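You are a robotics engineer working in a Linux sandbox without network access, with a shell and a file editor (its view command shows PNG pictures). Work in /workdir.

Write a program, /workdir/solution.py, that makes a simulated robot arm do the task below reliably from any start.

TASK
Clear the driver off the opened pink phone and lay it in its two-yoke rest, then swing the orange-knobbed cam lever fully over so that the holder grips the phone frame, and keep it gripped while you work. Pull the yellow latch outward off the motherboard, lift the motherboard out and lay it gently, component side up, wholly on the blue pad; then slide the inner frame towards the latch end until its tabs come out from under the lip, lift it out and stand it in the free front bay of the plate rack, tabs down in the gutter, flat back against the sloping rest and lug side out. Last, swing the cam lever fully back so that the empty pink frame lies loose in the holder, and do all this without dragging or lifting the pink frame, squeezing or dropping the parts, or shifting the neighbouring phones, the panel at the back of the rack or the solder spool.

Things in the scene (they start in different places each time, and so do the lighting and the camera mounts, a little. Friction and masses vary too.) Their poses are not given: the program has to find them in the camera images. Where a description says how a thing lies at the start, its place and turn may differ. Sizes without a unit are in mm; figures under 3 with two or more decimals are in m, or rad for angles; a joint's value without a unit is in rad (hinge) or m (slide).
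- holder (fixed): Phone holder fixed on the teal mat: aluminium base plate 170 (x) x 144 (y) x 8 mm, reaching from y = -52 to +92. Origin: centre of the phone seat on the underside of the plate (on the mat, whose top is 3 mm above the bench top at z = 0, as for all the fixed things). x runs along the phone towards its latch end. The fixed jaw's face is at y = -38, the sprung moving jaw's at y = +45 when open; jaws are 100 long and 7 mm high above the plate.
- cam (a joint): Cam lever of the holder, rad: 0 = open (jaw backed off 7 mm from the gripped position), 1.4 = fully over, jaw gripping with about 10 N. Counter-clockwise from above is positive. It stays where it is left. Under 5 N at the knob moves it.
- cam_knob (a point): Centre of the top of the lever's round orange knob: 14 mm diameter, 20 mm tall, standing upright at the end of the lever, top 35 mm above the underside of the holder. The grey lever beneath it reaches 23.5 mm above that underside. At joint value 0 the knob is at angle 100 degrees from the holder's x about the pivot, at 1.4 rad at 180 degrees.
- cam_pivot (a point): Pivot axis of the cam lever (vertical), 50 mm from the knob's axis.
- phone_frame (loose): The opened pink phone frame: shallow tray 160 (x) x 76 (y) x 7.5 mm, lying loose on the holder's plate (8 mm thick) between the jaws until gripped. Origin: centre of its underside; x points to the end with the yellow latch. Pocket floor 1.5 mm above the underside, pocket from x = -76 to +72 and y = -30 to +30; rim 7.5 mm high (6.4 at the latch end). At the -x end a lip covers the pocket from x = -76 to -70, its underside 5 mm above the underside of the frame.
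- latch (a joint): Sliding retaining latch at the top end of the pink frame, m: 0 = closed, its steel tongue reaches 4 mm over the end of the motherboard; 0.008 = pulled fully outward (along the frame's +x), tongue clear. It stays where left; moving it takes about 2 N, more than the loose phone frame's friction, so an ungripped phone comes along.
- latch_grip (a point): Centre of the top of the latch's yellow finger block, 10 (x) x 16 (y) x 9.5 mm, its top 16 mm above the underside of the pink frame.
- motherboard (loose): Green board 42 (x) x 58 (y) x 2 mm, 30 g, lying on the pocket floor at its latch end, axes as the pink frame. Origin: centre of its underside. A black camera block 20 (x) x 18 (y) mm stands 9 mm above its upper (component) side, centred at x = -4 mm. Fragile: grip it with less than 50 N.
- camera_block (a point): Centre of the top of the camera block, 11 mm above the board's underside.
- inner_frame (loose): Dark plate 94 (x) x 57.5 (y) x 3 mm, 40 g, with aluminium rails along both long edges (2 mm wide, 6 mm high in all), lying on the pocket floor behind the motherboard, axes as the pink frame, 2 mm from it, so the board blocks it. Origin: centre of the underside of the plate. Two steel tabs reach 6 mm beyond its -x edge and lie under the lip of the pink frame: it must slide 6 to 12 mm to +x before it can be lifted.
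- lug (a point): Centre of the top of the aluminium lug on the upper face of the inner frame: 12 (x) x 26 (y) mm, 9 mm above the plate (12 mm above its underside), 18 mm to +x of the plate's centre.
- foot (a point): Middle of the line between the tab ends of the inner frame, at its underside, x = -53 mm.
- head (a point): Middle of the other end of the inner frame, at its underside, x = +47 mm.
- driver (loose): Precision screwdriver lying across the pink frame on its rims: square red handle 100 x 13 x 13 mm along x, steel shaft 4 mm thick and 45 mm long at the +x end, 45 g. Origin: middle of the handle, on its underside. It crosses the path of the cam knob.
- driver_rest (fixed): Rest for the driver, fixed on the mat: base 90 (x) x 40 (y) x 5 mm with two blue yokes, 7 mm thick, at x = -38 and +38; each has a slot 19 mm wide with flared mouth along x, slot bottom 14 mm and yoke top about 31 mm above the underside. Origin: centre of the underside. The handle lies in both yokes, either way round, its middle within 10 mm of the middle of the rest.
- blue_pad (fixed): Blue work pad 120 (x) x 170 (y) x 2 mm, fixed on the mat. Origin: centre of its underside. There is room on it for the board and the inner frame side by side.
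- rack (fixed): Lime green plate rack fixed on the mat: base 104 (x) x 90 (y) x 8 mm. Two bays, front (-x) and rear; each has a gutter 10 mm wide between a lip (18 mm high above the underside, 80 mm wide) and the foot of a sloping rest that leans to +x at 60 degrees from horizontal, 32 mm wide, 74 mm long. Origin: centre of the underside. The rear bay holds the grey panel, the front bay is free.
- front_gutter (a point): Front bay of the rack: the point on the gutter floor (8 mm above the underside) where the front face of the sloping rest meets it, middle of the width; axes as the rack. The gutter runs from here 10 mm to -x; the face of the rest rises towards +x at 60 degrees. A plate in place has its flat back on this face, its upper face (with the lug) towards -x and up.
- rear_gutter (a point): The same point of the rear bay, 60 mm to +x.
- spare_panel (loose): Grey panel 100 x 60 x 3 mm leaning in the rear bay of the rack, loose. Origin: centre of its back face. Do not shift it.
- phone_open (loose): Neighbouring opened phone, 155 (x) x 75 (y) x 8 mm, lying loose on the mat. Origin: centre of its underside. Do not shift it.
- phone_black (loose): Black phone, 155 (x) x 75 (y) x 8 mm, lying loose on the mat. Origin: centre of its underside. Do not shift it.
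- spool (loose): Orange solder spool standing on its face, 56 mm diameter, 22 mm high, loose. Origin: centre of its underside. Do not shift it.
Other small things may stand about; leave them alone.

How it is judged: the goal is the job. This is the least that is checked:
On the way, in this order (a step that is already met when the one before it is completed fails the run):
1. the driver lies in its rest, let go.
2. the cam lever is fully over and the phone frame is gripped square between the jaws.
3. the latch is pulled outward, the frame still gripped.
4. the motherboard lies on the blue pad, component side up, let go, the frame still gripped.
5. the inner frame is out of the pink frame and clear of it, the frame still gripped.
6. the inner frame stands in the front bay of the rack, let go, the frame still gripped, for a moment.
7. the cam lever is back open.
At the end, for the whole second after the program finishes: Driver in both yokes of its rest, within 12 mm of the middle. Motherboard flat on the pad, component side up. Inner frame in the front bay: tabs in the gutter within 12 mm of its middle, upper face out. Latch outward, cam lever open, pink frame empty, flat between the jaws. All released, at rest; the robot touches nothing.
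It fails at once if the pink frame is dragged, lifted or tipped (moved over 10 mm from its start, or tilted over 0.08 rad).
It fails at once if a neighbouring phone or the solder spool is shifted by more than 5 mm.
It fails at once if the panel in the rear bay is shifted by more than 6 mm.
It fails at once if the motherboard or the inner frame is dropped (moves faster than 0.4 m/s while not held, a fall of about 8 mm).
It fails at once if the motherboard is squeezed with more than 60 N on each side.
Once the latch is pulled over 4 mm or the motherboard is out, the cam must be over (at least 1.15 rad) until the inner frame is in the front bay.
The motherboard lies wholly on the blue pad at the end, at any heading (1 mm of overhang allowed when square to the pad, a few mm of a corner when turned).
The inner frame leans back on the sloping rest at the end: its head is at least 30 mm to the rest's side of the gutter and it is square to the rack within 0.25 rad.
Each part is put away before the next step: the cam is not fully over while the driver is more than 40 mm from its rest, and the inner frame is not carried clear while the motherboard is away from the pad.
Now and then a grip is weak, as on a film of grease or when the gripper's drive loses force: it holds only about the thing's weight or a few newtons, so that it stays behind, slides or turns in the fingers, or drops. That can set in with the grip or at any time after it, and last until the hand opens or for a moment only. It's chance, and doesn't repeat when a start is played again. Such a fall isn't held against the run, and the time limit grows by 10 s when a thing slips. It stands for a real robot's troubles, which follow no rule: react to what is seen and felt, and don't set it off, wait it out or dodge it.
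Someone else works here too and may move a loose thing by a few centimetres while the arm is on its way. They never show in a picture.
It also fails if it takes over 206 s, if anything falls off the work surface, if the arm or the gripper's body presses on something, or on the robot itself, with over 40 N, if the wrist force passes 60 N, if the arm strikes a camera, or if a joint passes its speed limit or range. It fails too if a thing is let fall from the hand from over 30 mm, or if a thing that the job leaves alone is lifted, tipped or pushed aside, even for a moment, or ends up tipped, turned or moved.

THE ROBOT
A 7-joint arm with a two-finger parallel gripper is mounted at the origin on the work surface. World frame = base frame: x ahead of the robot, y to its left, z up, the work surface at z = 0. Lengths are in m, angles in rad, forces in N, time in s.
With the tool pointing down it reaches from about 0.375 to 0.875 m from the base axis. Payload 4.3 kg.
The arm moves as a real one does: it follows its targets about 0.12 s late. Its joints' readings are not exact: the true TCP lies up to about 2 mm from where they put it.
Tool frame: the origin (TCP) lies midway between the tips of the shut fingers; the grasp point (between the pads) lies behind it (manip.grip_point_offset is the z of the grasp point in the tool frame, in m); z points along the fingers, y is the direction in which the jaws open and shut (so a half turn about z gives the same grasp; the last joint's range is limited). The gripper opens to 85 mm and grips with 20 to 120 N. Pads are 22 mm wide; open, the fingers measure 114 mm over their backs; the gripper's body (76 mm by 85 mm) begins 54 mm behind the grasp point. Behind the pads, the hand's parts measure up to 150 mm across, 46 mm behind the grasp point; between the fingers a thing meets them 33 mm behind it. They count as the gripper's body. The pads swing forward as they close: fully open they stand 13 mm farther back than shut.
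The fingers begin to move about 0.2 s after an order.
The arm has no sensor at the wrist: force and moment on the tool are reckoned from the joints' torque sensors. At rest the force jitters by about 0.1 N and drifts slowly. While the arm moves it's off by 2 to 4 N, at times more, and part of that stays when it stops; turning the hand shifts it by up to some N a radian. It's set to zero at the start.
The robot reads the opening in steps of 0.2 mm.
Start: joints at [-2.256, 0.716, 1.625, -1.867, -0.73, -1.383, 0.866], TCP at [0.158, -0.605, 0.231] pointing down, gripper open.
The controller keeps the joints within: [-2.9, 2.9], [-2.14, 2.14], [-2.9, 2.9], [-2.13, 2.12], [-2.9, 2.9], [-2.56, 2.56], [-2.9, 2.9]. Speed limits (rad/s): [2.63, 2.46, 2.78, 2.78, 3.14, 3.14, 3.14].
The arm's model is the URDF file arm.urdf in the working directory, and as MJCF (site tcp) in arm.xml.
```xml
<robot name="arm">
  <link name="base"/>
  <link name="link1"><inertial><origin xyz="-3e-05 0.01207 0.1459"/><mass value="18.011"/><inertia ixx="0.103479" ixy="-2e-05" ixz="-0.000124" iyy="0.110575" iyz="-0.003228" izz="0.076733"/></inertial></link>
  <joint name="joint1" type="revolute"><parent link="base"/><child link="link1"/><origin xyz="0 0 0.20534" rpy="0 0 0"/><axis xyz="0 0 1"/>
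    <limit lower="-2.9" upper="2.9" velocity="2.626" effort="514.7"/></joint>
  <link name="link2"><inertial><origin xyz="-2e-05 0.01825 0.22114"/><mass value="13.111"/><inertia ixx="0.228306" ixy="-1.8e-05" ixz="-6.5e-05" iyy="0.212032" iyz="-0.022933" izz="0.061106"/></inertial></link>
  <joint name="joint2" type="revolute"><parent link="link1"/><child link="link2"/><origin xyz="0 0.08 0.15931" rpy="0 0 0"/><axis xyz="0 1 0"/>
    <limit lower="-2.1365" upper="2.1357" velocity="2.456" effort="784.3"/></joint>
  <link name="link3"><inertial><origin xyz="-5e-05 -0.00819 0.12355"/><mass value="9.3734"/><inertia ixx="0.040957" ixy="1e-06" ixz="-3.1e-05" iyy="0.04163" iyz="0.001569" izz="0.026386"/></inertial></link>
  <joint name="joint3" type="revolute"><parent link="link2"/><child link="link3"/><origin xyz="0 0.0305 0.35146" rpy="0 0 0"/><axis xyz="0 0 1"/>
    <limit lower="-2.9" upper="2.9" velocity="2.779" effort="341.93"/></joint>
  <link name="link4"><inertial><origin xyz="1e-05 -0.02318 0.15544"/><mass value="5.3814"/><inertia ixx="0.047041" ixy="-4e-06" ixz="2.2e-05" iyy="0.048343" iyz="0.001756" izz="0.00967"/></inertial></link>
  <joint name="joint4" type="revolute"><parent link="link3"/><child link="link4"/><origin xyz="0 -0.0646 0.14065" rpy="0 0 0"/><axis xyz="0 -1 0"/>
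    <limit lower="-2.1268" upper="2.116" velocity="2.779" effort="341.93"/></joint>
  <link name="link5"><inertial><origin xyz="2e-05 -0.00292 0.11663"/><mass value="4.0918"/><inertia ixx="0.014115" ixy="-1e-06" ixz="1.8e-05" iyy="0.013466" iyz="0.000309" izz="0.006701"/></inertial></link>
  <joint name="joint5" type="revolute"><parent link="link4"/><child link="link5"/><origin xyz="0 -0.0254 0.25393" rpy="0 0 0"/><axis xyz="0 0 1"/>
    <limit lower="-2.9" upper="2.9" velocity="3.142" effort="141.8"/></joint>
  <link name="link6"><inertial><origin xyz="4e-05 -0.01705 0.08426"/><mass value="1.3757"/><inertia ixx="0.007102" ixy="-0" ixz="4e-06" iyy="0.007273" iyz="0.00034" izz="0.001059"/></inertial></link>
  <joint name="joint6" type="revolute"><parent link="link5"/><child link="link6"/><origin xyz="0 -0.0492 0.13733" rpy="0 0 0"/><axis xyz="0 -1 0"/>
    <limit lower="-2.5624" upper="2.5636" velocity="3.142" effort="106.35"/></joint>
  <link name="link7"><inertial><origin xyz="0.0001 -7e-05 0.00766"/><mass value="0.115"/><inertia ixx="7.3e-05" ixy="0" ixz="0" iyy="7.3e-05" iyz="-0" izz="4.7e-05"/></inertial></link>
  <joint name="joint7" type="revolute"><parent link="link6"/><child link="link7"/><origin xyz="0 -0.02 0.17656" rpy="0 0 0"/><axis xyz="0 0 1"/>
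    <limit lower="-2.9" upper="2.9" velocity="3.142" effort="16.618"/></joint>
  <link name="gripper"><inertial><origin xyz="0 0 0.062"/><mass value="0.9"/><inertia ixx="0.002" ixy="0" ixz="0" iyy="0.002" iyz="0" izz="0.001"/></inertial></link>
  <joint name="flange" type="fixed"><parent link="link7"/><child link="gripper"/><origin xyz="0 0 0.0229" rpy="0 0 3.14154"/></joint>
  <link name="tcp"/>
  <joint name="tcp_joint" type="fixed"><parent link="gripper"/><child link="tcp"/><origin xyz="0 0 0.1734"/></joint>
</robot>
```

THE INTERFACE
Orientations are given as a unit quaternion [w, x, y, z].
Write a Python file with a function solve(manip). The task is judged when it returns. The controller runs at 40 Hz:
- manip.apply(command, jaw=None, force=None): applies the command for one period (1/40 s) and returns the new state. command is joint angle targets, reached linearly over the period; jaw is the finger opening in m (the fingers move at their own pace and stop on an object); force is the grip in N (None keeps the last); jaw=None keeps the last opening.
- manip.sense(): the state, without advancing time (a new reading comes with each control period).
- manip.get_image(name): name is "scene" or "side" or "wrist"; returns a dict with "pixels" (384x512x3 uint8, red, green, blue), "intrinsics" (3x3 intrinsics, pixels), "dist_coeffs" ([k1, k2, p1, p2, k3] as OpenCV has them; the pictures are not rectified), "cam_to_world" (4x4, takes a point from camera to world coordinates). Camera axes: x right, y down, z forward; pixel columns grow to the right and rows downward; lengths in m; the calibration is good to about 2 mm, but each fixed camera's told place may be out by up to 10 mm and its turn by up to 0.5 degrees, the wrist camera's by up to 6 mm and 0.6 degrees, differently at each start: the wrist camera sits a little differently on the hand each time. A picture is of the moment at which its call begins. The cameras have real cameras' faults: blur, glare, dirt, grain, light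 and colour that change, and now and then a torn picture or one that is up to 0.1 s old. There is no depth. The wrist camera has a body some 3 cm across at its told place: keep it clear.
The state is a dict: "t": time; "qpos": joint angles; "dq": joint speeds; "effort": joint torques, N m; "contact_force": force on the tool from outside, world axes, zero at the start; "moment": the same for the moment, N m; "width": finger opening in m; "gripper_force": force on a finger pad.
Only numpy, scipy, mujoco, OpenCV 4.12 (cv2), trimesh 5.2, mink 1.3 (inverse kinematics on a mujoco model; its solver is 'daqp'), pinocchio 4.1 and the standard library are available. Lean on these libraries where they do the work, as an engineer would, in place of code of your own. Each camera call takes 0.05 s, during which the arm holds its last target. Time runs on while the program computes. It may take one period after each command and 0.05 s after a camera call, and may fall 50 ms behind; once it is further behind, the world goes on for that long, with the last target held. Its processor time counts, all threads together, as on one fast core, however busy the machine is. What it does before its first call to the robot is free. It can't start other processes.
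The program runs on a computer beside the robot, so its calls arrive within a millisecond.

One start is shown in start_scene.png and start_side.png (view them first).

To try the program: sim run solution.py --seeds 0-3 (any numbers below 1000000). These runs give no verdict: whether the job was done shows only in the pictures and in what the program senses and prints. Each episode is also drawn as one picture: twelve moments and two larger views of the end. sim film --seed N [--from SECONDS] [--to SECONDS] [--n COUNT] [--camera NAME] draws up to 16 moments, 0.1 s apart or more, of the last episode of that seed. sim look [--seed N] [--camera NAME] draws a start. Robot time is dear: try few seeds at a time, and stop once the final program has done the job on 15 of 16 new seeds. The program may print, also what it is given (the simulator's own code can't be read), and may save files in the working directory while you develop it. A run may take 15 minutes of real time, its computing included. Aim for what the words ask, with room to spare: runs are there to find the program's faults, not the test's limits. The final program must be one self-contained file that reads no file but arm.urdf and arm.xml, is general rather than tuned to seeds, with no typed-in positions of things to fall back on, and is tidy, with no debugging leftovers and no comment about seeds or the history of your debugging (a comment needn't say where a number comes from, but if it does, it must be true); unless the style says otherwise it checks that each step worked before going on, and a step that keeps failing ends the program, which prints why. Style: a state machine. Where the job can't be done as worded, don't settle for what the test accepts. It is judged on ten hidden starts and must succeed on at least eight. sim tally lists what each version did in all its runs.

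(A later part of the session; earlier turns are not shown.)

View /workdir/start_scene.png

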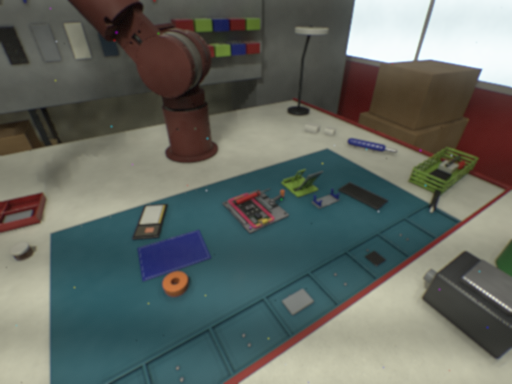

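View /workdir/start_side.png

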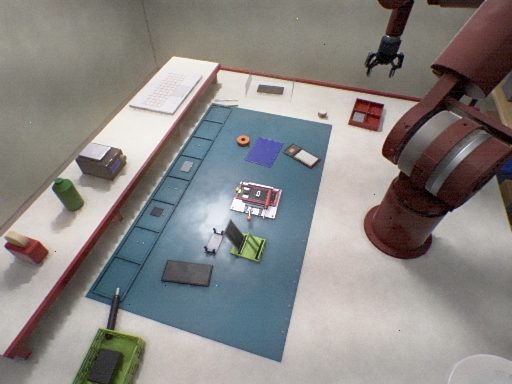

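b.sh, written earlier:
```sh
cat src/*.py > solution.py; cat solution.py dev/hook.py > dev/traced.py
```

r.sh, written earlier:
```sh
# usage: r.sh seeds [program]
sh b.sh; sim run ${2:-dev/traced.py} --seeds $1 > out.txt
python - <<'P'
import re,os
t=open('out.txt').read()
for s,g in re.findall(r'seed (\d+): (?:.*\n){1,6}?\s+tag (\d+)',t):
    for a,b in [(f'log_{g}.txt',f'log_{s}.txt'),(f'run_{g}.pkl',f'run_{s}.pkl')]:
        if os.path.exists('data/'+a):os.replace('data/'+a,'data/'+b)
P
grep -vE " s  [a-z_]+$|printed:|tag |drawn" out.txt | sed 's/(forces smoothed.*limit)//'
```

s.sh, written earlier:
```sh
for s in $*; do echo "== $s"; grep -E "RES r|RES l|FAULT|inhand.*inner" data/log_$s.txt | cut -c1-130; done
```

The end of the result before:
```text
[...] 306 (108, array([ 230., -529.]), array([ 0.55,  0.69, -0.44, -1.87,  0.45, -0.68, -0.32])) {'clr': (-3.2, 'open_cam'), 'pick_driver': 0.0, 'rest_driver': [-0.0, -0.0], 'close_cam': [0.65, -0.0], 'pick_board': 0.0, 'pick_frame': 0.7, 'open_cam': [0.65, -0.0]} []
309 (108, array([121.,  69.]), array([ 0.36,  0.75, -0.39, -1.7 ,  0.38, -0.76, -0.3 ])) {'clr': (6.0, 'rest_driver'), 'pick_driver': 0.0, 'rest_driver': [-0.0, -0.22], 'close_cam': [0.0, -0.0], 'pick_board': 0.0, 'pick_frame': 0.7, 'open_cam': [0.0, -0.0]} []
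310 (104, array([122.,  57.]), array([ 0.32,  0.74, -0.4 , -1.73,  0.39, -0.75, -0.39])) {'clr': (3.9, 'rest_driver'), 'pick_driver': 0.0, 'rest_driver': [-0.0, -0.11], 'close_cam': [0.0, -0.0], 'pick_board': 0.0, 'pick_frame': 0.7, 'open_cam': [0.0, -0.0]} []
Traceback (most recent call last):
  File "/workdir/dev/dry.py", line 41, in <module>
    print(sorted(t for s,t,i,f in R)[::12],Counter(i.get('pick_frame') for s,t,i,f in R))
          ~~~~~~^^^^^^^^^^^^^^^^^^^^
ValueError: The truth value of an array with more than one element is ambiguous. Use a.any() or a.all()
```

```bash
cd /workdir; cat b.sh r.sh s.sh; wc src/*; cat src/1_arm.py; cat dev/hook.py dev/ed.py
```

```bash
cd /workdir; cat src/2_eye.py
```

```bash
cd /workdir; head -c 28000 src/3_job.py
```

```bash
cd /workdir; tail -c +28001 src/3_job.py; cat dev/dry.py
```

```text
cat src/*.py > solution.py; cat solution.py dev/hook.py > dev/traced.py
# usage: r.sh seeds [program]
sh b.sh; sim run ${2:-dev/traced.py} --seeds $1 > out.txt
python - <<'P'
import re,os
t=open('out.txt').read()
for s,g in re.findall(r'seed (\d+): (?:.*\n){1,6}?\s+tag (\d+)',t):
    for a,b in [(f'log_{g}.txt',f'log_{s}.txt'),(f'run_{g}.pkl',f'run_{s}.pkl')]:
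        if os.path.exists('data/'+a):os.replace('data/'+a,'data/'+b)
P
grep -vE " s  [a-z_]+$|printed:|tag |drawn" out.txt | sed 's/(forces smoothed.*limit)//'
for s in $*; do echo "== $s"; grep -E "RES r|RES l|FAULT|inhand.*inner" data/log_$s.txt | cut -c1-130; done
  323  1647 13919 src/1_arm.py
  347  2314 18601 src/2_eye.py
  678  3680 32931 src/3_job.py
 1348  7641 65451 total
"""Phone teardown with a 7-joint arm, written as a state machine.

Arm   moves the tool along straight lines and arcs and feels for contact.
Eye   finds things by fitting models of their edges to the wrist camera's pictures.
Job   is the state machine: every state acts, checks the result and names the next state.

Poses are 4x4 matrices in metres. The sizes of things are written in millimetres.
"""
from collections import Counter, deque, namedtuple
from itertools import chain, product

import cv2
import mink
import mujoco
import numpy as np
from numpy.lib.stride_tricks import sliding_window_view
from numpy.linalg import inv, norm
from scipy.interpolate import CubicSpline
from scipy.optimize import least_squares
from scipy.spatial.distance import cdist
from scipy.spatial.transform import Rotation

MM = 1e-3
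DT = 1 / 40


class Fault(Exception):
    """A step did not work; the message says why."""


# ---------------------------------------------------------------- geometry

def from_euler(position, angles):
    pose = np.eye(4)
    pose[:3, :3] = Rotation.from_euler("ZYX", angles).as_matrix()
    pose[:3, 3] = position
    return pose


def at(x=0.0, y=0.0, z=0.0, yaw=0.0, pitch=0.0, roll=0.0):
    """A pose from millimetres and radians."""
    return from_euler(np.array([x, y, z]) * MM, [yaw, pitch, roll])


def xyz(pose):
    """The position of a pose in millimetres."""
    return pose[:3, 3] / MM


def yaw_of(pose):
    return np.arctan2(pose[1, 0], pose[0, 0])


def tilt_of(pose):
    return np.arccos(np.clip(pose[2, 2], -1, 1))


def turn_of(pose):
    return np.arccos(np.clip((np.trace(pose[:3, :3]) - 1) / 2, -1, 1))


def wrap(angle):
    return (angle + np.pi) % (2 * np.pi) - np.pi


def transform(pose, points):
    """Points (N x 3) moved by one pose or by each of a stack of poses."""
    return points @ np.swapaxes(pose[..., :3, :3], -1, -2) + pose[..., None, :3, 3]


DOWN = at(roll=np.pi)       # tool pointing down, camera on the +x side
HALF_TURN = at(yaw=np.pi)


# ---------------------------------------------------------------- the arm

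class ServoAid:
    """Offsets to the joint targets that make the servos supply friction and inertia torque at once.

    Without them a reversing joint sticks until its integrator has wound up, and the tool strays
    by 1 to 2 mm. Torques are expressed as the servo error (rad) that would produce them. The
    constants are rounded from a PID model fitted to logged moves.
    """
    STIFFNESS = np.array([7400, 11600, 4800, 5000, 2050, 1520, 390])        # N m per rad
    FRICTION = np.array([3.2, 2.6, 2.85, 4.15, 3.1, 3.6, 1.65]) * 1e-3
    BANDWIDTH = np.array([14.0, 13.0, 17.0, 16.0, 24.0, 28.0, 70.0])
    DERIVATIVE_TIME = np.array([0.10, 0.08, 0.05, 0.045, 0.03, 0.025, 0.01])
    INTEGRAL_RATE = 4.0
    LAG = 0.08
    SLOWEST = 0.0005    # rad/s; a slower joint is left to its servo

    def __init__(self, q):
        self.targets = deque([q] * 3, maxlen=3)
        self.push, self.bias, self.owed, self.offset, self.heading, self.steady_for = np.zeros((6, 7))

    def command(self, q):
        self.targets.append(q)
        oldest, last, _ = self.targets
        speed = (q - last) / DT
        inertia = (q - 2 * last + oldest) / (DT * self.BANDWIDTH) ** 2
        keeps_on = speed * self.heading > 0
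        starts = ~keeps_on & (abs(speed) > self.SLOWEST)
        self.heading = np.sign(speed) * (keeps_on | starts)
        self.steady_for = (self.steady_for + DT) * (~starts & (abs(inertia) < 2e-4))
        step = starts * (self.FRICTION * self.heading - self.push)
        self.push, self.owed = self.push + step, self.owed + step
        torque = self.owed + step * self.LAG / DT + inertia
        damping, winding = self.DERIVATIVE_TIME / DT, self.INTEGRAL_RATE * DT
        self.offset = (torque + damping * self.offset) / (1 + damping + winding)
        self.owed = self.owed - winding * self.offset
        return q + self.offset

    def observe(self, torque, speed):
        """Read from the motor torques, less gravity, how hard each servo pushes against friction."""
        push = torque / self.STIFFNESS - self.bias
        steady = self.steady_for > 0.24
        sliding = steady & (speed * self.heading > 0.006) & (abs(speed) < 0.05)
        self.bias = self.bias + 0.03 * sliding * (push - self.FRICTION * self.heading)
        self.push = np.where(steady, np.clip(push, -1.5 * self.FRICTION, 1.5 * self.FRICTION), self.push)


class Arm:
    POSTURE = np.array([0.0, 0.5, -0.35, -1.6, 0.2, -0.9, 0.0])
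    JOINT_SPEED = np.array([1.5, 1.4, 1.6, 1.6, 2.0, 2.0, 2.2])
    JOINT_ACCELERATION = np.array([3.0, 3.0, 4.0, 4.0, 6.0, 6.0, 8.0])
    KNOCK = 15.0    # N of sudden change that stops a move through free space

    def __init__(self, manip):
        model = mujoco.MjModel.from_xml_path("arm.xml")
        self.kinematics = mink.Configuration(model)
        self.at_rest = mujoco.MjData(model)     # for the torques of gravity
        self.tool_task = mink.FrameTask("tcp", "site", position_cost=1.0, orientation_cost=0.5)
        self.posture_task = mink.PostureTask(model, cost=[0, 0, 2e-3, 2e-3, 0, 0, 0])
        self.posture_task.set_target(self.POSTURE)
        self.swivel_task = mink.PostureTask(model, cost=[0, 0, 0.01, 0, 0, 0, 0])
        self.limits = [mink.ConfigurationLimit(model, min_distance_from_limits=0.04)]
        self.manip = manip
        self.state = manip.sense()
        self.q = np.array(self.state["qpos"])
        self.servo = ServoAid(self.q)
        self.jaw, self.grip_force = 85.0, 20.0
        self.held_width = None
        self.touched = None     # the tool's pose at the last contact
        self.free_force = self.state["contact_force"]       # the reading when last free of contact
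        self.forces = deque([self.free_force] * 12, maxlen=12)

    @property
    def width(self):
        return self.state["width"] / MM

    @property
    def pose(self):
        """The tool pose last ordered."""
        return self.forward(self.q)

    def forward(self, q):
        self.kinematics.update(q)
        return self.kinematics.get_transform_frame_to_world("tcp", "site").as_matrix()

    def inverse(self, pose, seed, keep_swivel=False):
        """Joint angles near the seed for a tool pose, or None if it is out of reach."""
        self.kinematics.update(seed)
        self.tool_task.set_target(mink.SE3.from_matrix(pose))
        self.swivel_task.set_target(seed)
        tasks = [self.tool_task, self.swivel_task if keep_swivel else self.posture_task]
        for _ in range(60):
            step = mink.solve_ik(self.kinematics, tasks, 1.0, "daqp", damping=1e-6, limits=self.limits)
            size = abs(step).max()
            self.kinematics.integrate_inplace(step, 0.2 / max(size, 0.2))
            if size < 2e-6:
                break
        return self.kinematics.q if norm(self.tool_task.compute_error(self.kinematics)) < 2e-4 else None

    def reaches(self, *poses):
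        """Whether all poses are reached with the elbow and wrist bent and the last joint off its stop."""
        for pose in poses:
            bearing = np.arctan2(pose[1, 3], pose[0, 3])
            seed = self.POSTURE.copy()
            seed[[0, 6]] = bearing, np.clip(bearing - self.angles(pose)[0], -2.5, 2.5)
            q = self.inverse(pose, seed)
            if q is None or q[3] > -0.55 or q[5] > -0.12 or abs(q[2]) > 0.9 or abs(q[6]) > 2.7:
                return False
        return True

    @staticmethod
    def angles(pose):
        """Yaw, pitch and roll from pointing down, the yaw counted from the last joint's mid-range."""
        angles = Rotation.from_matrix((pose @ DOWN)[:3, :3]).as_euler("ZYX")
        middle = np.arctan2(pose[1, 3], pose[0, 3]) - 0.3
        angles[0] = middle + wrap(angles[0] - middle)
        return angles

    def tick(self, q):
        self.q = q
        self.state = self.manip.apply(self.servo.command(q), jaw=self.jaw * MM, force=self.grip_force)
        self.at_rest.qpos[:] = self.state["qpos"]
        mujoco.mj_forward(self.kinematics.model, self.at_rest)
        self.servo.observe(self.state["effort"] - self.at_rest.qfrc_bias, self.state["dq"])
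        self.forces.append(self.state["contact_force"])

    def wait(self, seconds):
        for _ in range(round(seconds / DT)):
            self.tick(self.q)

    def settle(self):
        """Wait until the arm has stood still for as long as a picture may be old."""
        recent = deque(maxlen=5)
        for _ in range(40):
            self.tick(self.q)
            recent.append(self.state["qpos"])
            if len(recent) == 5 and np.ptp(recent, axis=0).max() < 4e-4:
                break

    def has_lost_grip(self):
        return self.held_width is not None and self.width < self.held_width - 4

    def has_weak_grip(self):
        return self.state["gripper_force"] < 0.4 * self.grip_force

    def has_knocked(self):
        earlier, now = self.forces[-5] - self.free_force, self.forces[-1] - self.free_force
        return norm(now - earlier) > self.KNOCK and norm(now) > norm(earlier)

    def plan(self, poses, keep_swivel=True):
        """A joint path over 0..1 from where the arm is through evenly spaced tool poses."""
        knots = [self.q]
        for pose in poses:
            knots.append(self.inverse(pose, knots[-1], keep_swivel))
            if knots[-1] is None:
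                raise Fault(f"the tool cannot reach {xyz(pose).round()} mm")
        return CubicSpline(np.linspace(0, 1, len(knots)), knots)

    def between(self, first, last):
        """Evenly spaced poses on the straight way from one to the other, both included."""
        start, end = (np.r_[pose[:3, 3], self.angles(pose)] for pose in (first, last))
        count = 3 + int(norm(end[:3] - start[:3]) / 0.02 + norm(end[3:] - start[3:]) / 0.2)
        return [from_euler(p[:3], p[3:]) @ DOWN for p in np.linspace(start, end, count)]

    def line(self, goal):
        """A straight path. A short one leaves the elbow's swivel alone, so that fewer joints move."""
        poses = self.between(self.pose, goal)[1:]
        return self.plan(poses, keep_swivel=len(poses) < 5)

    def follow(self, path, seconds):
        """Run a path with least jerk, no faster than the joints allow; brake on a knock or a lost part."""
        u = np.linspace(0, 1, 41)
        coarse = path(self.ease(u))
        seconds = max(seconds, (abs(np.diff(coarse, axis=0)) * 40 / self.JOINT_SPEED).max(),
                      np.sqrt((abs(np.diff(coarse, 2, axis=0)) * 1600 / self.JOINT_ACCELERATION).max()))
        self.tick(self.q)
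        phase, pace, trouble = 0.0, 1.0, None
        while phase < 1 and pace > 0:
            phase = min(1.0, phase + pace * DT / seconds)
            self.tick(path(self.ease(phase)))
            if trouble:
                pace -= 0.125
            elif self.has_lost_grip():
                trouble = "the part slipped out of the fingers"
            elif self.has_knocked():
                trouble = "the hand knocked against something"
        if trouble:
            raise Fault(trouble)
        self.free_force = np.mean(self.forces, axis=0)

    @staticmethod
    def ease(u):
        return u ** 3 * (10 - 15 * u + 6 * u * u)

    def move(self, goal, acceleration=1.0):
        distance = norm(goal[:3, 3] - self.pose[:3, 3])
        if distance > 0.05 * MM or turn_of(inv(goal) @ self.pose) > 1e-3:
            self.follow(self.line(goal), max(0.55, np.sqrt(5.8 * distance / acceleration)))

    def swing(self, goal):
        """Go to a pose high above the bench, straight in joint space."""
        self.follow(CubicSpline([0, 1], [self.q, self.inverse(goal, self.POSTURE)]), 1.0)

    def creep(self, goal, speed, limit, firm=False):
        """Move at a steady speed (mm/s); if the resistance jumps by the limit (N), stop and return True.

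        A move that needs a firm grip is given up as soon as the fingers lose their force.
        """
        path = self.line(goal)
        way = xyz(goal) - xyz(self.pose)
        length = max(norm(way), 0.01)
        steps = max(4, int(length / speed / DT))
        self.tick(self.q)
        self.forces.extend([self.forces[-1]] * 12)
        most = max(22.0, norm(self.forces[-1] - self.free_force) + 10)      # in any direction
        for i in range(1, steps + 7):
            self.tick(path(min(1.0, i / steps)))
            if self.has_lost_grip():
                raise Fault("the part slipped out of the fingers")
            if firm and self.has_weak_grip():
                raise Fault("the grip has gone weak")
            earlier, now = ((self.free_force - self.forces[k]) @ way / length for k in (0, -1))
            strained = norm(self.forces[-1] - self.free_force) > most
            if now - max(earlier, -2.0) > limit or now > limit + 6 or strained:
                self.touched = self.forward(self.state["qpos"])
                first_touch = min(1.0, (i - 7) / steps)     # the arm and its force reading lag
                for u in np.linspace(min(1.0, i / steps), max(0.0, first_touch - 0.3 / length), 4)[1:]:
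                    self.tick(path(u))
                self.wait(0.25)
                return True
        return False

    def set_jaw(self, opening):
        """Order an opening (mm) and wait until the fingers stand."""
        self.jaw, self.held_width = opening, None
        recent = deque(maxlen=4)
        for i in range(80):
            self.tick(self.q)
            recent.append(self.width)
            if i >= 3 and np.ptp(recent) < 0.3 and (i > 14 or abs(self.width - opening) < 1):
                break

    def grip(self, size, force):
        self.grip_force = force
        self.set_jaw(0.0)
        self.wait(0.1)
        if not -4 < self.width - size < 2:      # the fingers bend a little
            raise Fault(f"the fingers closed to {self.width:.1f} mm on a thing of {size} mm")
        self.held_width = self.width

_solve=solve
def solve(manip):
    import pickle,os
    np.set_printoptions(precision=2,suppress=True,linewidth=200)
    tag=int(manip.get_image('side')['cam_to_world'][0,3]*1e6);print('tag',tag)
    L=[];ims=[];ticks=[];J=[];ov=[]
    def log(*a):L.append(f"{manip.sense()['t']:6.1f} "+' '.join(str(np.round(x,3)) if isinstance(x,float) else str(x) for x in a))
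    p6=lambda p:np.r_[xyz(p),Rotation.from_matrix(p[:3,:3]).as_euler('ZYX')]
    def wrapm(c,n,f):
        o=getattr(c,n)
        setattr(c,n,lambda s,*a,**k:f(o,s,*a,**k))
    def vinit(o,s,eye,im,tool,op):
        o(s,eye,im,tool,op);s.i=len(ims);ims.append((im,tool,op,manip.sense()['t']))
    wrapm(View,'__init__',vinit)
    def tick(o,s,q):
        o(s,q);st=s.state;ticks.append(np.r_[st['t'],st['width']*1e3,st['gripper_force'],st['contact_force'],st['qpos']])
        if 'INJECT' in globals() and J:INJECT(J[0])
    wrapm(Arm,'tick',tick)
    def search(o,s,sh,v,*a,**k):
        r=o(s,sh,v,*a,**k);log('   see',v.i,sh.name,p6(r.pose),float(r.quality));ov.append((v.i,sh.name,r.pose));return r
    wrapm(Eye,'search',search)
    def refine(o,s,sh,vs,g,d,*a,**k):
        r=o(s,sh,vs,g,d,*a,**k)
        if d is IN_FINGERS or len(vs)>1:log('   inhand' if len(vs)==1 else '   stereo',vs[0].i,sh.name,p6(inv(g)@r.pose if len(vs)==1 else r.pose),float(r.quality));ov.append((vs[0].i,sh.name,r.pose))
        return r
    wrapm(Eye,'refine',refine)
    def creep(o,s,g,v,l,**k):
        n=len(ticks);p=xyz(s.pose);r=o(s,g,v,l,**k);F=np.array(ticks[n:])[:,3:6];F=F-F[0]
        log('  creep',xyz(g)-p,'contact' if r else '','left',xyz(g)-xyz(s.pose),'Fmax',F[norm(F,axis=1).argmax()],'Fend',F[-1],'grip',float(s.state['gripper_force']));return r
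    wrapm(Arm,"creep",creep)
    def grip(o,s,*a):
        n=len(ticks);o(s,*a);T=np.array(ticks[n:]);log('  grip',s.width,'force',T[-1,2],'peak',T[:,2].max(),'dF',T[-1,3:6]-T[0,3:6])
    wrapm(Arm,'grip',grip)
    for n in 'survey calibrate measure_fixtures pick_driver rest_driver close_cam pull_latch pick_board lay_board pick_frame park_frame rack_frame open_cam cam_angle latch_travel free_hand recheck'.split():
        def f(o,s,n=n):
            J[:]=[s];log('>',n)
            try:r=o(s)
            except Fault as e:log('FAULT',n,e);raise
            log('<',n,r)
            if n=='calibrate':log('mount',p6(s.eye.mount),'holder',p6(s.poses[HOLDER]))
            for k,a,b,c in [('rest_driver',DRIVER,REST,IN_REST),('close_cam',PHONE,HOLDER,at()),('open_cam',PHONE,HOLDER,at()),('calibrate',PHONE,HOLDER,at()),('lay_board',BOARD,PAD,at()),('rack_frame',INNER_FRAME,RACK,IN_RACK)]:
                if n==k:log('RES',n,p6(inv(c)@s.relative(a,b)))
            return r
        if hasattr(Job,n):wrapm(Job,n,f)
    try:_solve(manip)
    finally:
        open(f'data/log_{tag}.txt','w').write('\n'.join(L)+'\n');pickle.dump((ims,np.array(ticks),J[0].eye.mount,ov),open(f'data/run_{tag}.pkl','wb'))
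def edit(f,*ps):
    s=open(f).read()
    for a,b in ps:
        assert a in s,a
        s=s.replace(a,b)
    open(f,'w').write(s)
def between(f,a,b,new):
    s=open(f).read();i=s.index(a);j=s.index(b,i+1);open(f,'w').write(s[:i]+new+s[j:])
A,V,J='src/1_arm.py','src/2_eye.py','src/3_job.py'
```

```text


# ---------------------------------------------------------------- what things look like

# Mixtures of red, green and blue in which a kind of surface is brighter than what lies beside it.
MIXTURES = {"light": (0.33, 0.34, 0.33), "metal": (1.0, -0.25, -0.25), "red": (1.0, -0.45, -0.55),
            "pink": (1.0, -1.0, 0.0), "yellow": (0.5, 0.5, -1.0), "blue": (0.0, -1.0, 1.0)}
MIXTURE_MATRIX = np.array(list(MIXTURES.values()), np.float32)


def edge_point(position, inward, z, colour):
    """One row of a model. z is a height, or (bottom, top) of a wall of the same colour."""
    bottom, top = z if isinstance(z, tuple) else (z, z)
    mixture = list(MIXTURES).index(colour.removeprefix("not "))
    return [*position, top, *inward, 0, top - bottom, mixture, -1 if colour.startswith("not ") else 1]


def box(xs, ys, z, colour, sides="xXyY", spacing=4.0):
    """Points along a rectangle's sides: x is the side at the lower x, X at the higher, and so on."""
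    rows = []
    for side in sides:
        axis, high = "xy".index(side.lower()), side.isupper()
        start, end = (ys, xs)[axis]
        count = max(1, round((end - start) / spacing))
        for along in np.linspace(start, end, count + 2)[1:-1]:
            position, inward = [along, along], [0, 0]
            position[axis], inward[axis] = (xs, ys)[axis][high], -1 if high else 1
            rows.append(edge_point(position, inward, z, colour))
    return rows


def disc(x, y, radius, z, colour, count):
    angles = np.arange(count) * 2 * np.pi / count
    return [edge_point((x + radius * c, y + radius * s), (-c, -s), z, colour)
            for c, s in zip(np.cos(angles), np.sin(angles))]


class Shape:
    """A thing's visible edges in its own frame. Markings were measured in wrist pictures."""

    def __init__(self, name, parts, period=2 * np.pi, tolerance=1.5):
        rows = np.concatenate(parts)
        self.name, self.period = name, period
        self.tolerance = tolerance      # pixels by which glare may shift an edge
        self.points, self.inward, self.wall = rows[:, :3] * MM, rows[:, 3:6], rows[:, 6] * MM
        self.mixture, self.sign = rows[:, 7].astype(int), rows[:, 8]
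        self.along = np.cross(self.inward, [0, 0, 1])
        self.radius = norm(self.points[:, :2], axis=1).max()


HOLDER = Shape("holder", [
    box((-85, 85), (-52, 92), 8, "metal", spacing=8),
    box((-50, 50), (-41, -38), 15, "not light", "y", 8),
    box((22.2, 34.2), (68, 90), 8.5, "not light", "xX", 6),
    box((-34.2, -22.2), (68, 90), 8.5, "not light", "xX", 6),
    *(disc(x, y, 3.7, 8.5, "not light", 4) for x in (-75.5, 75.5) for y in (-44.3, 84.7))])
PHONE = Shape("pink frame", [
    box((-74, 74), (-38, 38), (2, 7.5), "pink", "yY", 7),
    box((-68, 70), (-30, 30), 7.5, "not pink", "yY", 14),
    box((-80, 80), (-32, 32), (2, 7.5), "pink", "x", 5),
    box((-75.5, -71), (-18, 18), 7.5, "yellow", "xX"),
    box((72, 79.9), (13, 29), 6.5, "yellow", "xX"),
    box((72, 79.9), (-29, -13), 6.5, "yellow", "xX")])
INNER_FRAME = Shape("inner frame", [
    *(box(xs, ys, (5, 6), "light", sides, spacing) for ys in ((26.5, 29), (-29, -26.5))
      for xs, sides, spacing in (((-46, 20), "yY", 9), ((14, 47), "yYX", 4.5))),
    box((12, 24), (-13, 13), 12, "light", spacing=5),
    box((15, 21), (-8, 8), 12, "not light", spacing=3),
    *(disc(x, y, 1.8, 3.3, "light", 4) for x in (-37.6, -25.4, -13.2) for y in (-17, 0, 17)),
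    *(disc(x, y, 1.8, 3.3, "light", 8) for x, y in ((33, -17), (33, 0), (33, 17), (19, -17), (19, 17)))],
    tolerance=1.8)
BOARD = Shape("motherboard", [
    box((-18, 6.3), (12, 26.3), 3.5, "light", spacing=3),
    box((-11.9, 12.2), (-26.2, -12.9), 3.5, "light", spacing=3),
    box((9.1, 16.3), (-10.3, 10.3), 3, "yellow", spacing=3)])
DRIVER = Shape("driver", [
    box((-40, 39), (-6.2, 6.2), (7, 11.5), "red", "yY", 5),
    box((-39.8, 38.2), (-5, 5), 13, "red", "xX", 2),
    box((43.7, 50), (-5, 5), 13, "red", "x", 2),
    box((44, 50), (-5, 5), (2.5, 11), "red", "X", 2),
    box((44, 49), (-6, 6), (2.5, 11), "red", "yY", 2),
    box((55, 93), (-2, 2), 6.5, "metal", "yY", 8)])
LATCH = Shape("latch", [box((-5, 5), (-8, 8), (10, 16), "yellow", spacing=1.5)], tolerance=2.5)
KNOB = Shape("cam knob", [disc(50, 0, 6.5, (29, 33.5), "red", 28)], tolerance=3)
REST = Shape("driver rest", [
    box((-34, 34), (-20, 20), 5, "metal", "yY", 5),
    *(box((x - 3.5, x + 3.5), (-9, 9), (9, 14), "blue", "xX", 3) for x in (-38, 38)),
    *(box((x - 3.5, x + 3.5), (y - 3, y + 3), (9, 29), "blue", "xX", 3) for x in (-38, 38) for y in (-15, 15))],
    period=np.pi)
PAD = Shape("blue pad", [box((-60, 60), (-85, 85), (0, 2), "blue", spacing=9)], period=np.pi)
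RACK = Shape("rack", [
    box((-52, 52), (-45, 45), (0.5, 7.5), "yellow", "xyY", 6),
    box((-44, -34.3), (-39.5, 39.5), 8.2, "not yellow", "XyY", 5),
    box((-44, -34.3), (-39.5, 39.5), 8.2, "not yellow", "x", 12),
    box((16, 26), (-39.5, 39.5), 8.2, "not yellow", "yY", 5)])


def fingertip_setback(opening):
    """How far the fingertips stand behind the TCP at an opening, in mm."""
    return 57.2 - np.sqrt(57.5 ** 2 - (opening / 2 - 5.7) ** 2)


def hand_hulls(opening):
    """Corners of convex pieces that enclose the hand, in the tool frame."""
    inner, tip = opening / 2, -fingertip_setback(opening)
    hulls = [list(product((-33, 33), (-45, 45), (-104, -110)))]
    for side in (-1, 1):
        hulls.append([*product((-11.5, 11.5), (side * inner, side * (inner + 8)), [tip]),
                      *product((-12, 12), (side * inner, side * (inner + 15)), [tip - 38])])
        hulls.append([*product((-15, 15), (side * inner, side * (inner + 22)), [tip - 35]),
                      *product((-20, 20), (side * inner, side * (inner + 34)), [tip - 46]),
                      *product((-20, 20), (side * 22, side * 75), [-100])])
    return [np.array(hull) * MM for hull in hulls]


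# ---------------------------------------------------------------- the camera

Matches = namedtuple("Matches", "view points pixels normals mixture visible")
Sighting = namedtuple("Sighting", "pose quality")

# How far a pose may plausibly be from its guess: x, y, z in m and turns about them in rad.
LYING_FLAT = np.array([0.02, 0.02, 0.0003, 0, 0, 0.3])
LYING_ANYHOW = np.array([0.02, 0.02, 0.01, 0.15, 0.15, 0.3])
IN_FINGERS = np.array([0.003, 0.001, 0.002, 0, 0.2, 0.02])


def displacement(vector):
    pose = np.eye(4)
    pose[:3, :3] = cv2.Rodrigues(vector[3:6])[0]
    pose[:3, 3] = vector[:3]
    return pose


class View:
    """One wrist picture and where the tool was when it was taken."""
    DIRECTIONS = 16

    def __init__(self, eye, image, tool, opening):
        self.eye, self.tool = eye, tool
        self.world_to_told = inv(image["cam_to_world"])
        self.intrinsics, self.distortion = image["intrinsics"], image["dist_coeffs"]
        pixels = cv2.GaussianBlur(image["pixels"].astype(np.float32), (0, 0), 0.8)
        self.layers = [cv2.transform(pixels, mixture[None]) for mixture in MIXTURE_MATRIX]
        self.noise = np.array([np.median(abs(a[2::5, ::5] - a[:-2:5, ::5])) + 0.5 for a in self.layers])
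        self.clear = np.zeros(pixels.shape[:2], np.uint8)
        self.clear[1:-1, 1:-1] = 1
        for hull in hand_hulls(opening):
            corners = self.project(transform(tool, hull)).astype(np.int32)
            cv2.fillConvexPoly(self.clear, cv2.convexHull(corners), 0)
        self.clear = cv2.erode(self.clear, np.ones((9, 9), np.uint8))
        self.response_cache = {}

    @property
    def camera(self):
        return inv(self.eye.mount @ self.world_to_told)

    def project(self, points, mount=None):
        """Pixels of world points; cv2.projectPoints is too slow for whole stacks of poses."""
        local = transform((self.eye.mount if mount is None else mount) @ self.world_to_told, points)
        plane = np.clip(local[..., :2] / np.maximum(local[..., 2:], 0.01), -3, 3)
        r2 = (plane ** 2).sum(-1, keepdims=True)
        k1, k2, _, _, k3 = self.distortion
        return plane * (1 + r2 * (k1 + r2 * (k2 + r2 * k3))) * self.intrinsics.diagonal()[:2] + self.intrinsics[:2, 2]

    def on_plane(self, pixels, height):
        plane = cv2.undistortPoints(np.reshape(pixels, (-1, 1, 2)), self.intrinsics, self.distortion)[:, 0]
        camera = self.camera
        rays = np.c_[plane, np.ones(len(plane))] @ camera[:3, :3].T
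        return camera[:3, 3] + rays * (height - camera[2, 3]) / rays[:, 2:]

    def shows(self, pixels):
        index = np.clip(pixels, 0, np.array(self.clear.shape[::-1]) - 1).astype(int)
        return self.clear[index[..., 1], index[..., 0]] > 0

    def outline(self, shape, poses):
        """For each pose: model points, their pixels, normals to the brighter side, and which show."""
        sight = (inv(poses) @ self.camera)[:, None, :3, 3] - shape.points
        points = np.repeat(shape.points[None], len(poses), axis=0)
        points[..., 2] -= shape.wall * ((sight * shape.inward).sum(-1) < 0)
        pixels = self.project(transform(poses, points))
        along = self.project(transform(poses, points + MM * shape.along)) - pixels
        normals = along[..., ::-1] * [1, -1] * shape.sign[:, None] / (norm(along, axis=-1, keepdims=True) + 1e-9)
        return points, pixels, normals, self.shows(pixels) & (sight[..., 2] > 0)

    def responses(self, shrink, margin):
        """How clearly (0..100) there is an edge near each pixel, per mixture and direction."""
        if (shrink, margin) not in self.response_cache:
            maps = []
            for layer, noise in zip(self.layers, self.noise):
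                small = cv2.resize(layer, None, fx=1 / shrink, fy=1 / shrink, interpolation=cv2.INTER_AREA)
                gx, gy = cv2.Sobel(small, -1, 1, 0, scale=0.25), cv2.Sobel(small, -1, 0, 1, scale=0.25)
                size = cv2.magnitude(gx, gy) + 1e-3
                clarity = 100 * size ** 2 / (size ** 2 + np.float32(4 + 3 * noise) ** 2)
                gx, gy = gx / size, gy / size
                for angle in np.arange(self.DIRECTIONS) * 2 * np.pi / self.DIRECTIONS:
                    facing = cv2.addWeighted(gx, 4 * np.cos(angle), gy, 4 * np.sin(angle), -3)
                    sharp = cv2.multiply(facing, clarity, dtype=cv2.CV_8U)
                    spread = cv2.addWeighted(sharp, 0.3, cv2.dilate(sharp, None), 0.7, 0)
                    maps.append(cv2.copyMakeBorder(spread, *[margin] * 4, cv2.BORDER_CONSTANT))
            self.response_cache[shrink, margin] = np.array(maps)
        return self.response_cache[shrink, margin]

    def candidates(self, shape, poses, slide, count, shrink=2):
        """The best of many trial poses, each free to slide by up to so many pixels."""
        margin = int(slide // shrink)
        size = 2 * margin + 1
        windows = sliding_window_view(self.responses(shrink, margin), (size, size), axis=(1, 2))
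        _, pixels, normals, visible = self.outline(shape, poses)
        direction = np.rint(np.arctan2(normals[..., 1], normals[..., 0]) / (2 * np.pi) * self.DIRECTIONS)
        layer = shape.mixture * self.DIRECTIONS + direction.astype(int) % self.DIRECTIONS
        cells = ((pixels + 0.5) // shrink).astype(int)
        ranked = []
        for i in np.flatnonzero(visible.mean(axis=1) > 0.2):
            seen = visible[i]
            total = windows[layer[i, seen], cells[i, seen, 1], cells[i, seen, 0]].sum(0, dtype=np.uint16)
            best = total.argmax()
            ranked.append((total.flat[best] / (seen.sum() + 0.2 * len(seen)), i, best))
        chosen = []
        for _, i, best in sorted(ranked, reverse=True)[:12 * count]:
            centre = transform(poses[i], shape.points).mean(0, keepdims=True)
            shift = (np.array([best % size, best // size]) - margin) * shrink
            pose = poses[i].copy()
            pose[:3, 3] += (self.on_plane(self.project(centre) + shift, centre[0, 2]) - centre)[0]
            if all(norm(xyz(pose) - xyz(other)) > 6 or turn_of(inv(pose) @ other) > 0.2 for other in chosen):
                chosen.append(pose)
        return chosen[:count]

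    def match(self, shape, pose, reach):
        """The clearest edge within reach (pixels) across each of the model's edge points."""
        points, pixels, normals, visible = (a[0] for a in self.outline(shape, pose[None]))
        offsets = np.arange(-reach - 1.25, reach + 1.3, 0.25)
        across = pixels[:, None] + normals[:, None] * offsets[:, None]
        sideways = (normals[:, ::-1] * [1.2, -1.2])[:, None]
        profile = np.zeros(across.shape[:2])
        for mixture, side in product(set(shape.mixture), (-1, 0, 1)):
            rows = shape.mixture == mixture
            where = (across[rows] + side * sideways[rows]).astype(np.float32)
            profile[rows] += cv2.remap(self.layers[mixture], where, None, cv2.INTER_CUBIC,
                                       borderMode=cv2.BORDER_REPLICATE) / 3
        slope, offsets = profile[:, 8:] - profile[:, :-8], offsets[5:-5]
        peaks = slope[:, 1:-1] * (slope[:, 1:-1] >= np.maximum(slope[:, :-2], slope[:, 2:]))
        best = (peaks * np.exp(-(offsets / reach) ** 2)).argmax(axis=1)
        found = visible & (peaks[np.arange(len(best)), best] > 2.5 * self.noise[shape.mixture])
        pixels = pixels + normals * offsets[best, None]
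        return Matches(self, points[found], pixels[found], normals[found], shape.mixture[found], visible.sum())


def misfit(matches, pose, mount=None):
    seen = matches.view.project(transform(pose, matches.points), mount)
    return ((seen - matches.pixels) * matches.normals).sum(axis=1)


def softened(errors, scale):
    """Residuals whose squares sum to the Cauchy loss, so that priors beside them stay quadratic."""
    return np.sign(errors) * scale * np.sqrt(np.log1p((errors / scale) ** 2))


class Eye:
    MOUNT_DOUBT = np.array([0.004, 0.004, 0.004, 0.007, 0.007, 0.007])

    def __init__(self, manip, arm):
        self.manip, self.arm = manip, arm
        self.mount = np.eye(4)      # from the told camera frame to the true one

    def look(self):
        self.arm.settle()
        tool = self.arm.forward(self.arm.state["qpos"])
        return View(self, self.manip.get_image("wrist"), tool, self.arm.width)

    def retakes(self, view):
        """The view, then fresh ones from the same place, in case it was a bad picture."""
        yield view
        for _ in range(2):
            yield self.look()

    @staticmethod
    def quality(shape, views, pose):
        """The share of the model's points that lie on edges; hidden points count a little against it."""
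        matches = [view.match(shape, pose, 2 * shape.tolerance) for view in views]
        hits = sum((abs(misfit(m, pose)) < shape.tolerance).sum() for m in matches)
        return hits / sum(0.85 * m.visible + 0.15 * len(shape.points) for m in matches)

    def refine(self, shape, views, guess, doubt, reaches=(4, 3, 2), pivot=np.eye(4)):
        """Fit a pose to the edges. It may leave the guess by about doubt, in the pivot's axes."""
        free = np.flatnonzero(doubt)
        basis, before, after = np.diag(doubt)[:, free], guess @ pivot, inv(pivot)

        def pose_of(x):
            return before @ displacement(basis @ x) @ after

        def residuals(x, matches, scale):
            pose = pose_of(x)
            return np.concatenate([softened(misfit(m, pose), scale) for m in matches] + [2 * x])

        x = np.zeros(len(free))
        for reach in np.multiply(reaches, shape.tolerance):
            matches = [view.match(shape, pose_of(x), reach) for view in views]
            x = least_squares(residuals, x, args=(matches, reach / 3), method="lm", ftol=1e-3).x
        return Sighting(pose_of(x), self.quality(shape, views, pose_of(x)))

    def search(self, shape, view, poses, slide, doubt=LYING_FLAT, count=3, shrink=2, pivot=np.eye(4)):
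        """The best sighting that grows from any of the trial poses."""
        sightings = [self.refine(shape, [view], pose, doubt, pivot=pivot)
                     for pose in view.candidates(shape, np.array(poses), slide, count, shrink)]
        return max(sightings, key=lambda s: s.quality, default=Sighting(poses[0], 0.0))

    def search_near(self, shape, view, guess, doubt=LYING_FLAT):
        trials = [guess @ at(yaw=yaw) for yaw in np.linspace(-0.12, 0.12, 9)]
        return self.search(shape, view, trials, 20, doubt, count=1)

    def search_area(self, shape, view, centre, reach):
        """Look for a thing lying flat at any heading within reach (x, y in mm) of a point, at its height."""
        scale = view.intrinsics[0, 0] / (view.camera[2, 3] - centre[2] * MM)
        shrink = 3 if shape.radius * scale > 45 else 2
        turns = [at(yaw=yaw) for yaw in np.arange(0, shape.period, 2 * shrink / (shape.radius * scale))]
        cell = 60 / scale / MM
        xs, ys = (c + cell * np.arange(-round(r / cell), round(r / cell) + 1) for c, r in zip(centre, reach))
        places = np.array([at(x, y, centre[2]) for x, y in product(xs, ys)])
        return self.search(shape, view, (places[:, None] @ turns).reshape(-1, 4, 4), 36, count=4, shrink=shrink)

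    def calibrate(self, sightings):
        """Solve for the camera's true mount together with the poses of things seen from several sides.

        sightings maps a shape to (view, pose in that view) pairs. Returns each shape's pose.
        """
        guesses = {shape: pairs[-1][1] for shape, pairs in sightings.items()}
        flat = np.diag(LYING_FLAT)[:, [0, 1, 2, 5]]
        bloom = slice(6, 6 + len(MIXTURES))     # bright surfaces spill over their edges a little
        start = self.mount

        def unpack(x):
            moves = x[bloom.stop:].reshape(-1, 4)
            return (displacement(x[:6] * self.MOUNT_DOUBT) @ start,
                    {shape: guess @ displacement(flat @ move) for (shape, guess), move in zip(guesses.items(), moves)})

        def residuals(x, matches, scale):
            mount, poses = unpack(x)
            errors = [misfit(m, poses[shape], mount) - x[bloom][m.mixture] for shape, m in matches]
            return np.r_[softened(np.concatenate(errors), scale), 2 * x]

        x = np.zeros(bloom.stop + 4 * len(guesses))
        matches = [(shape, view.match(shape, pose, 3)) for shape, pairs in sightings.items() for view, pose in pairs]
        for scale in (5.0, 1.0, 0.6):
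            x = least_squares(residuals, x, args=(matches, scale), method="lm", ftol=1e-3).x
            self.mount, poses = unpack(x)
            matches = [(shape, m.view.match(shape, poses[shape], 3)) for shape, m in matches]
        return poses
```

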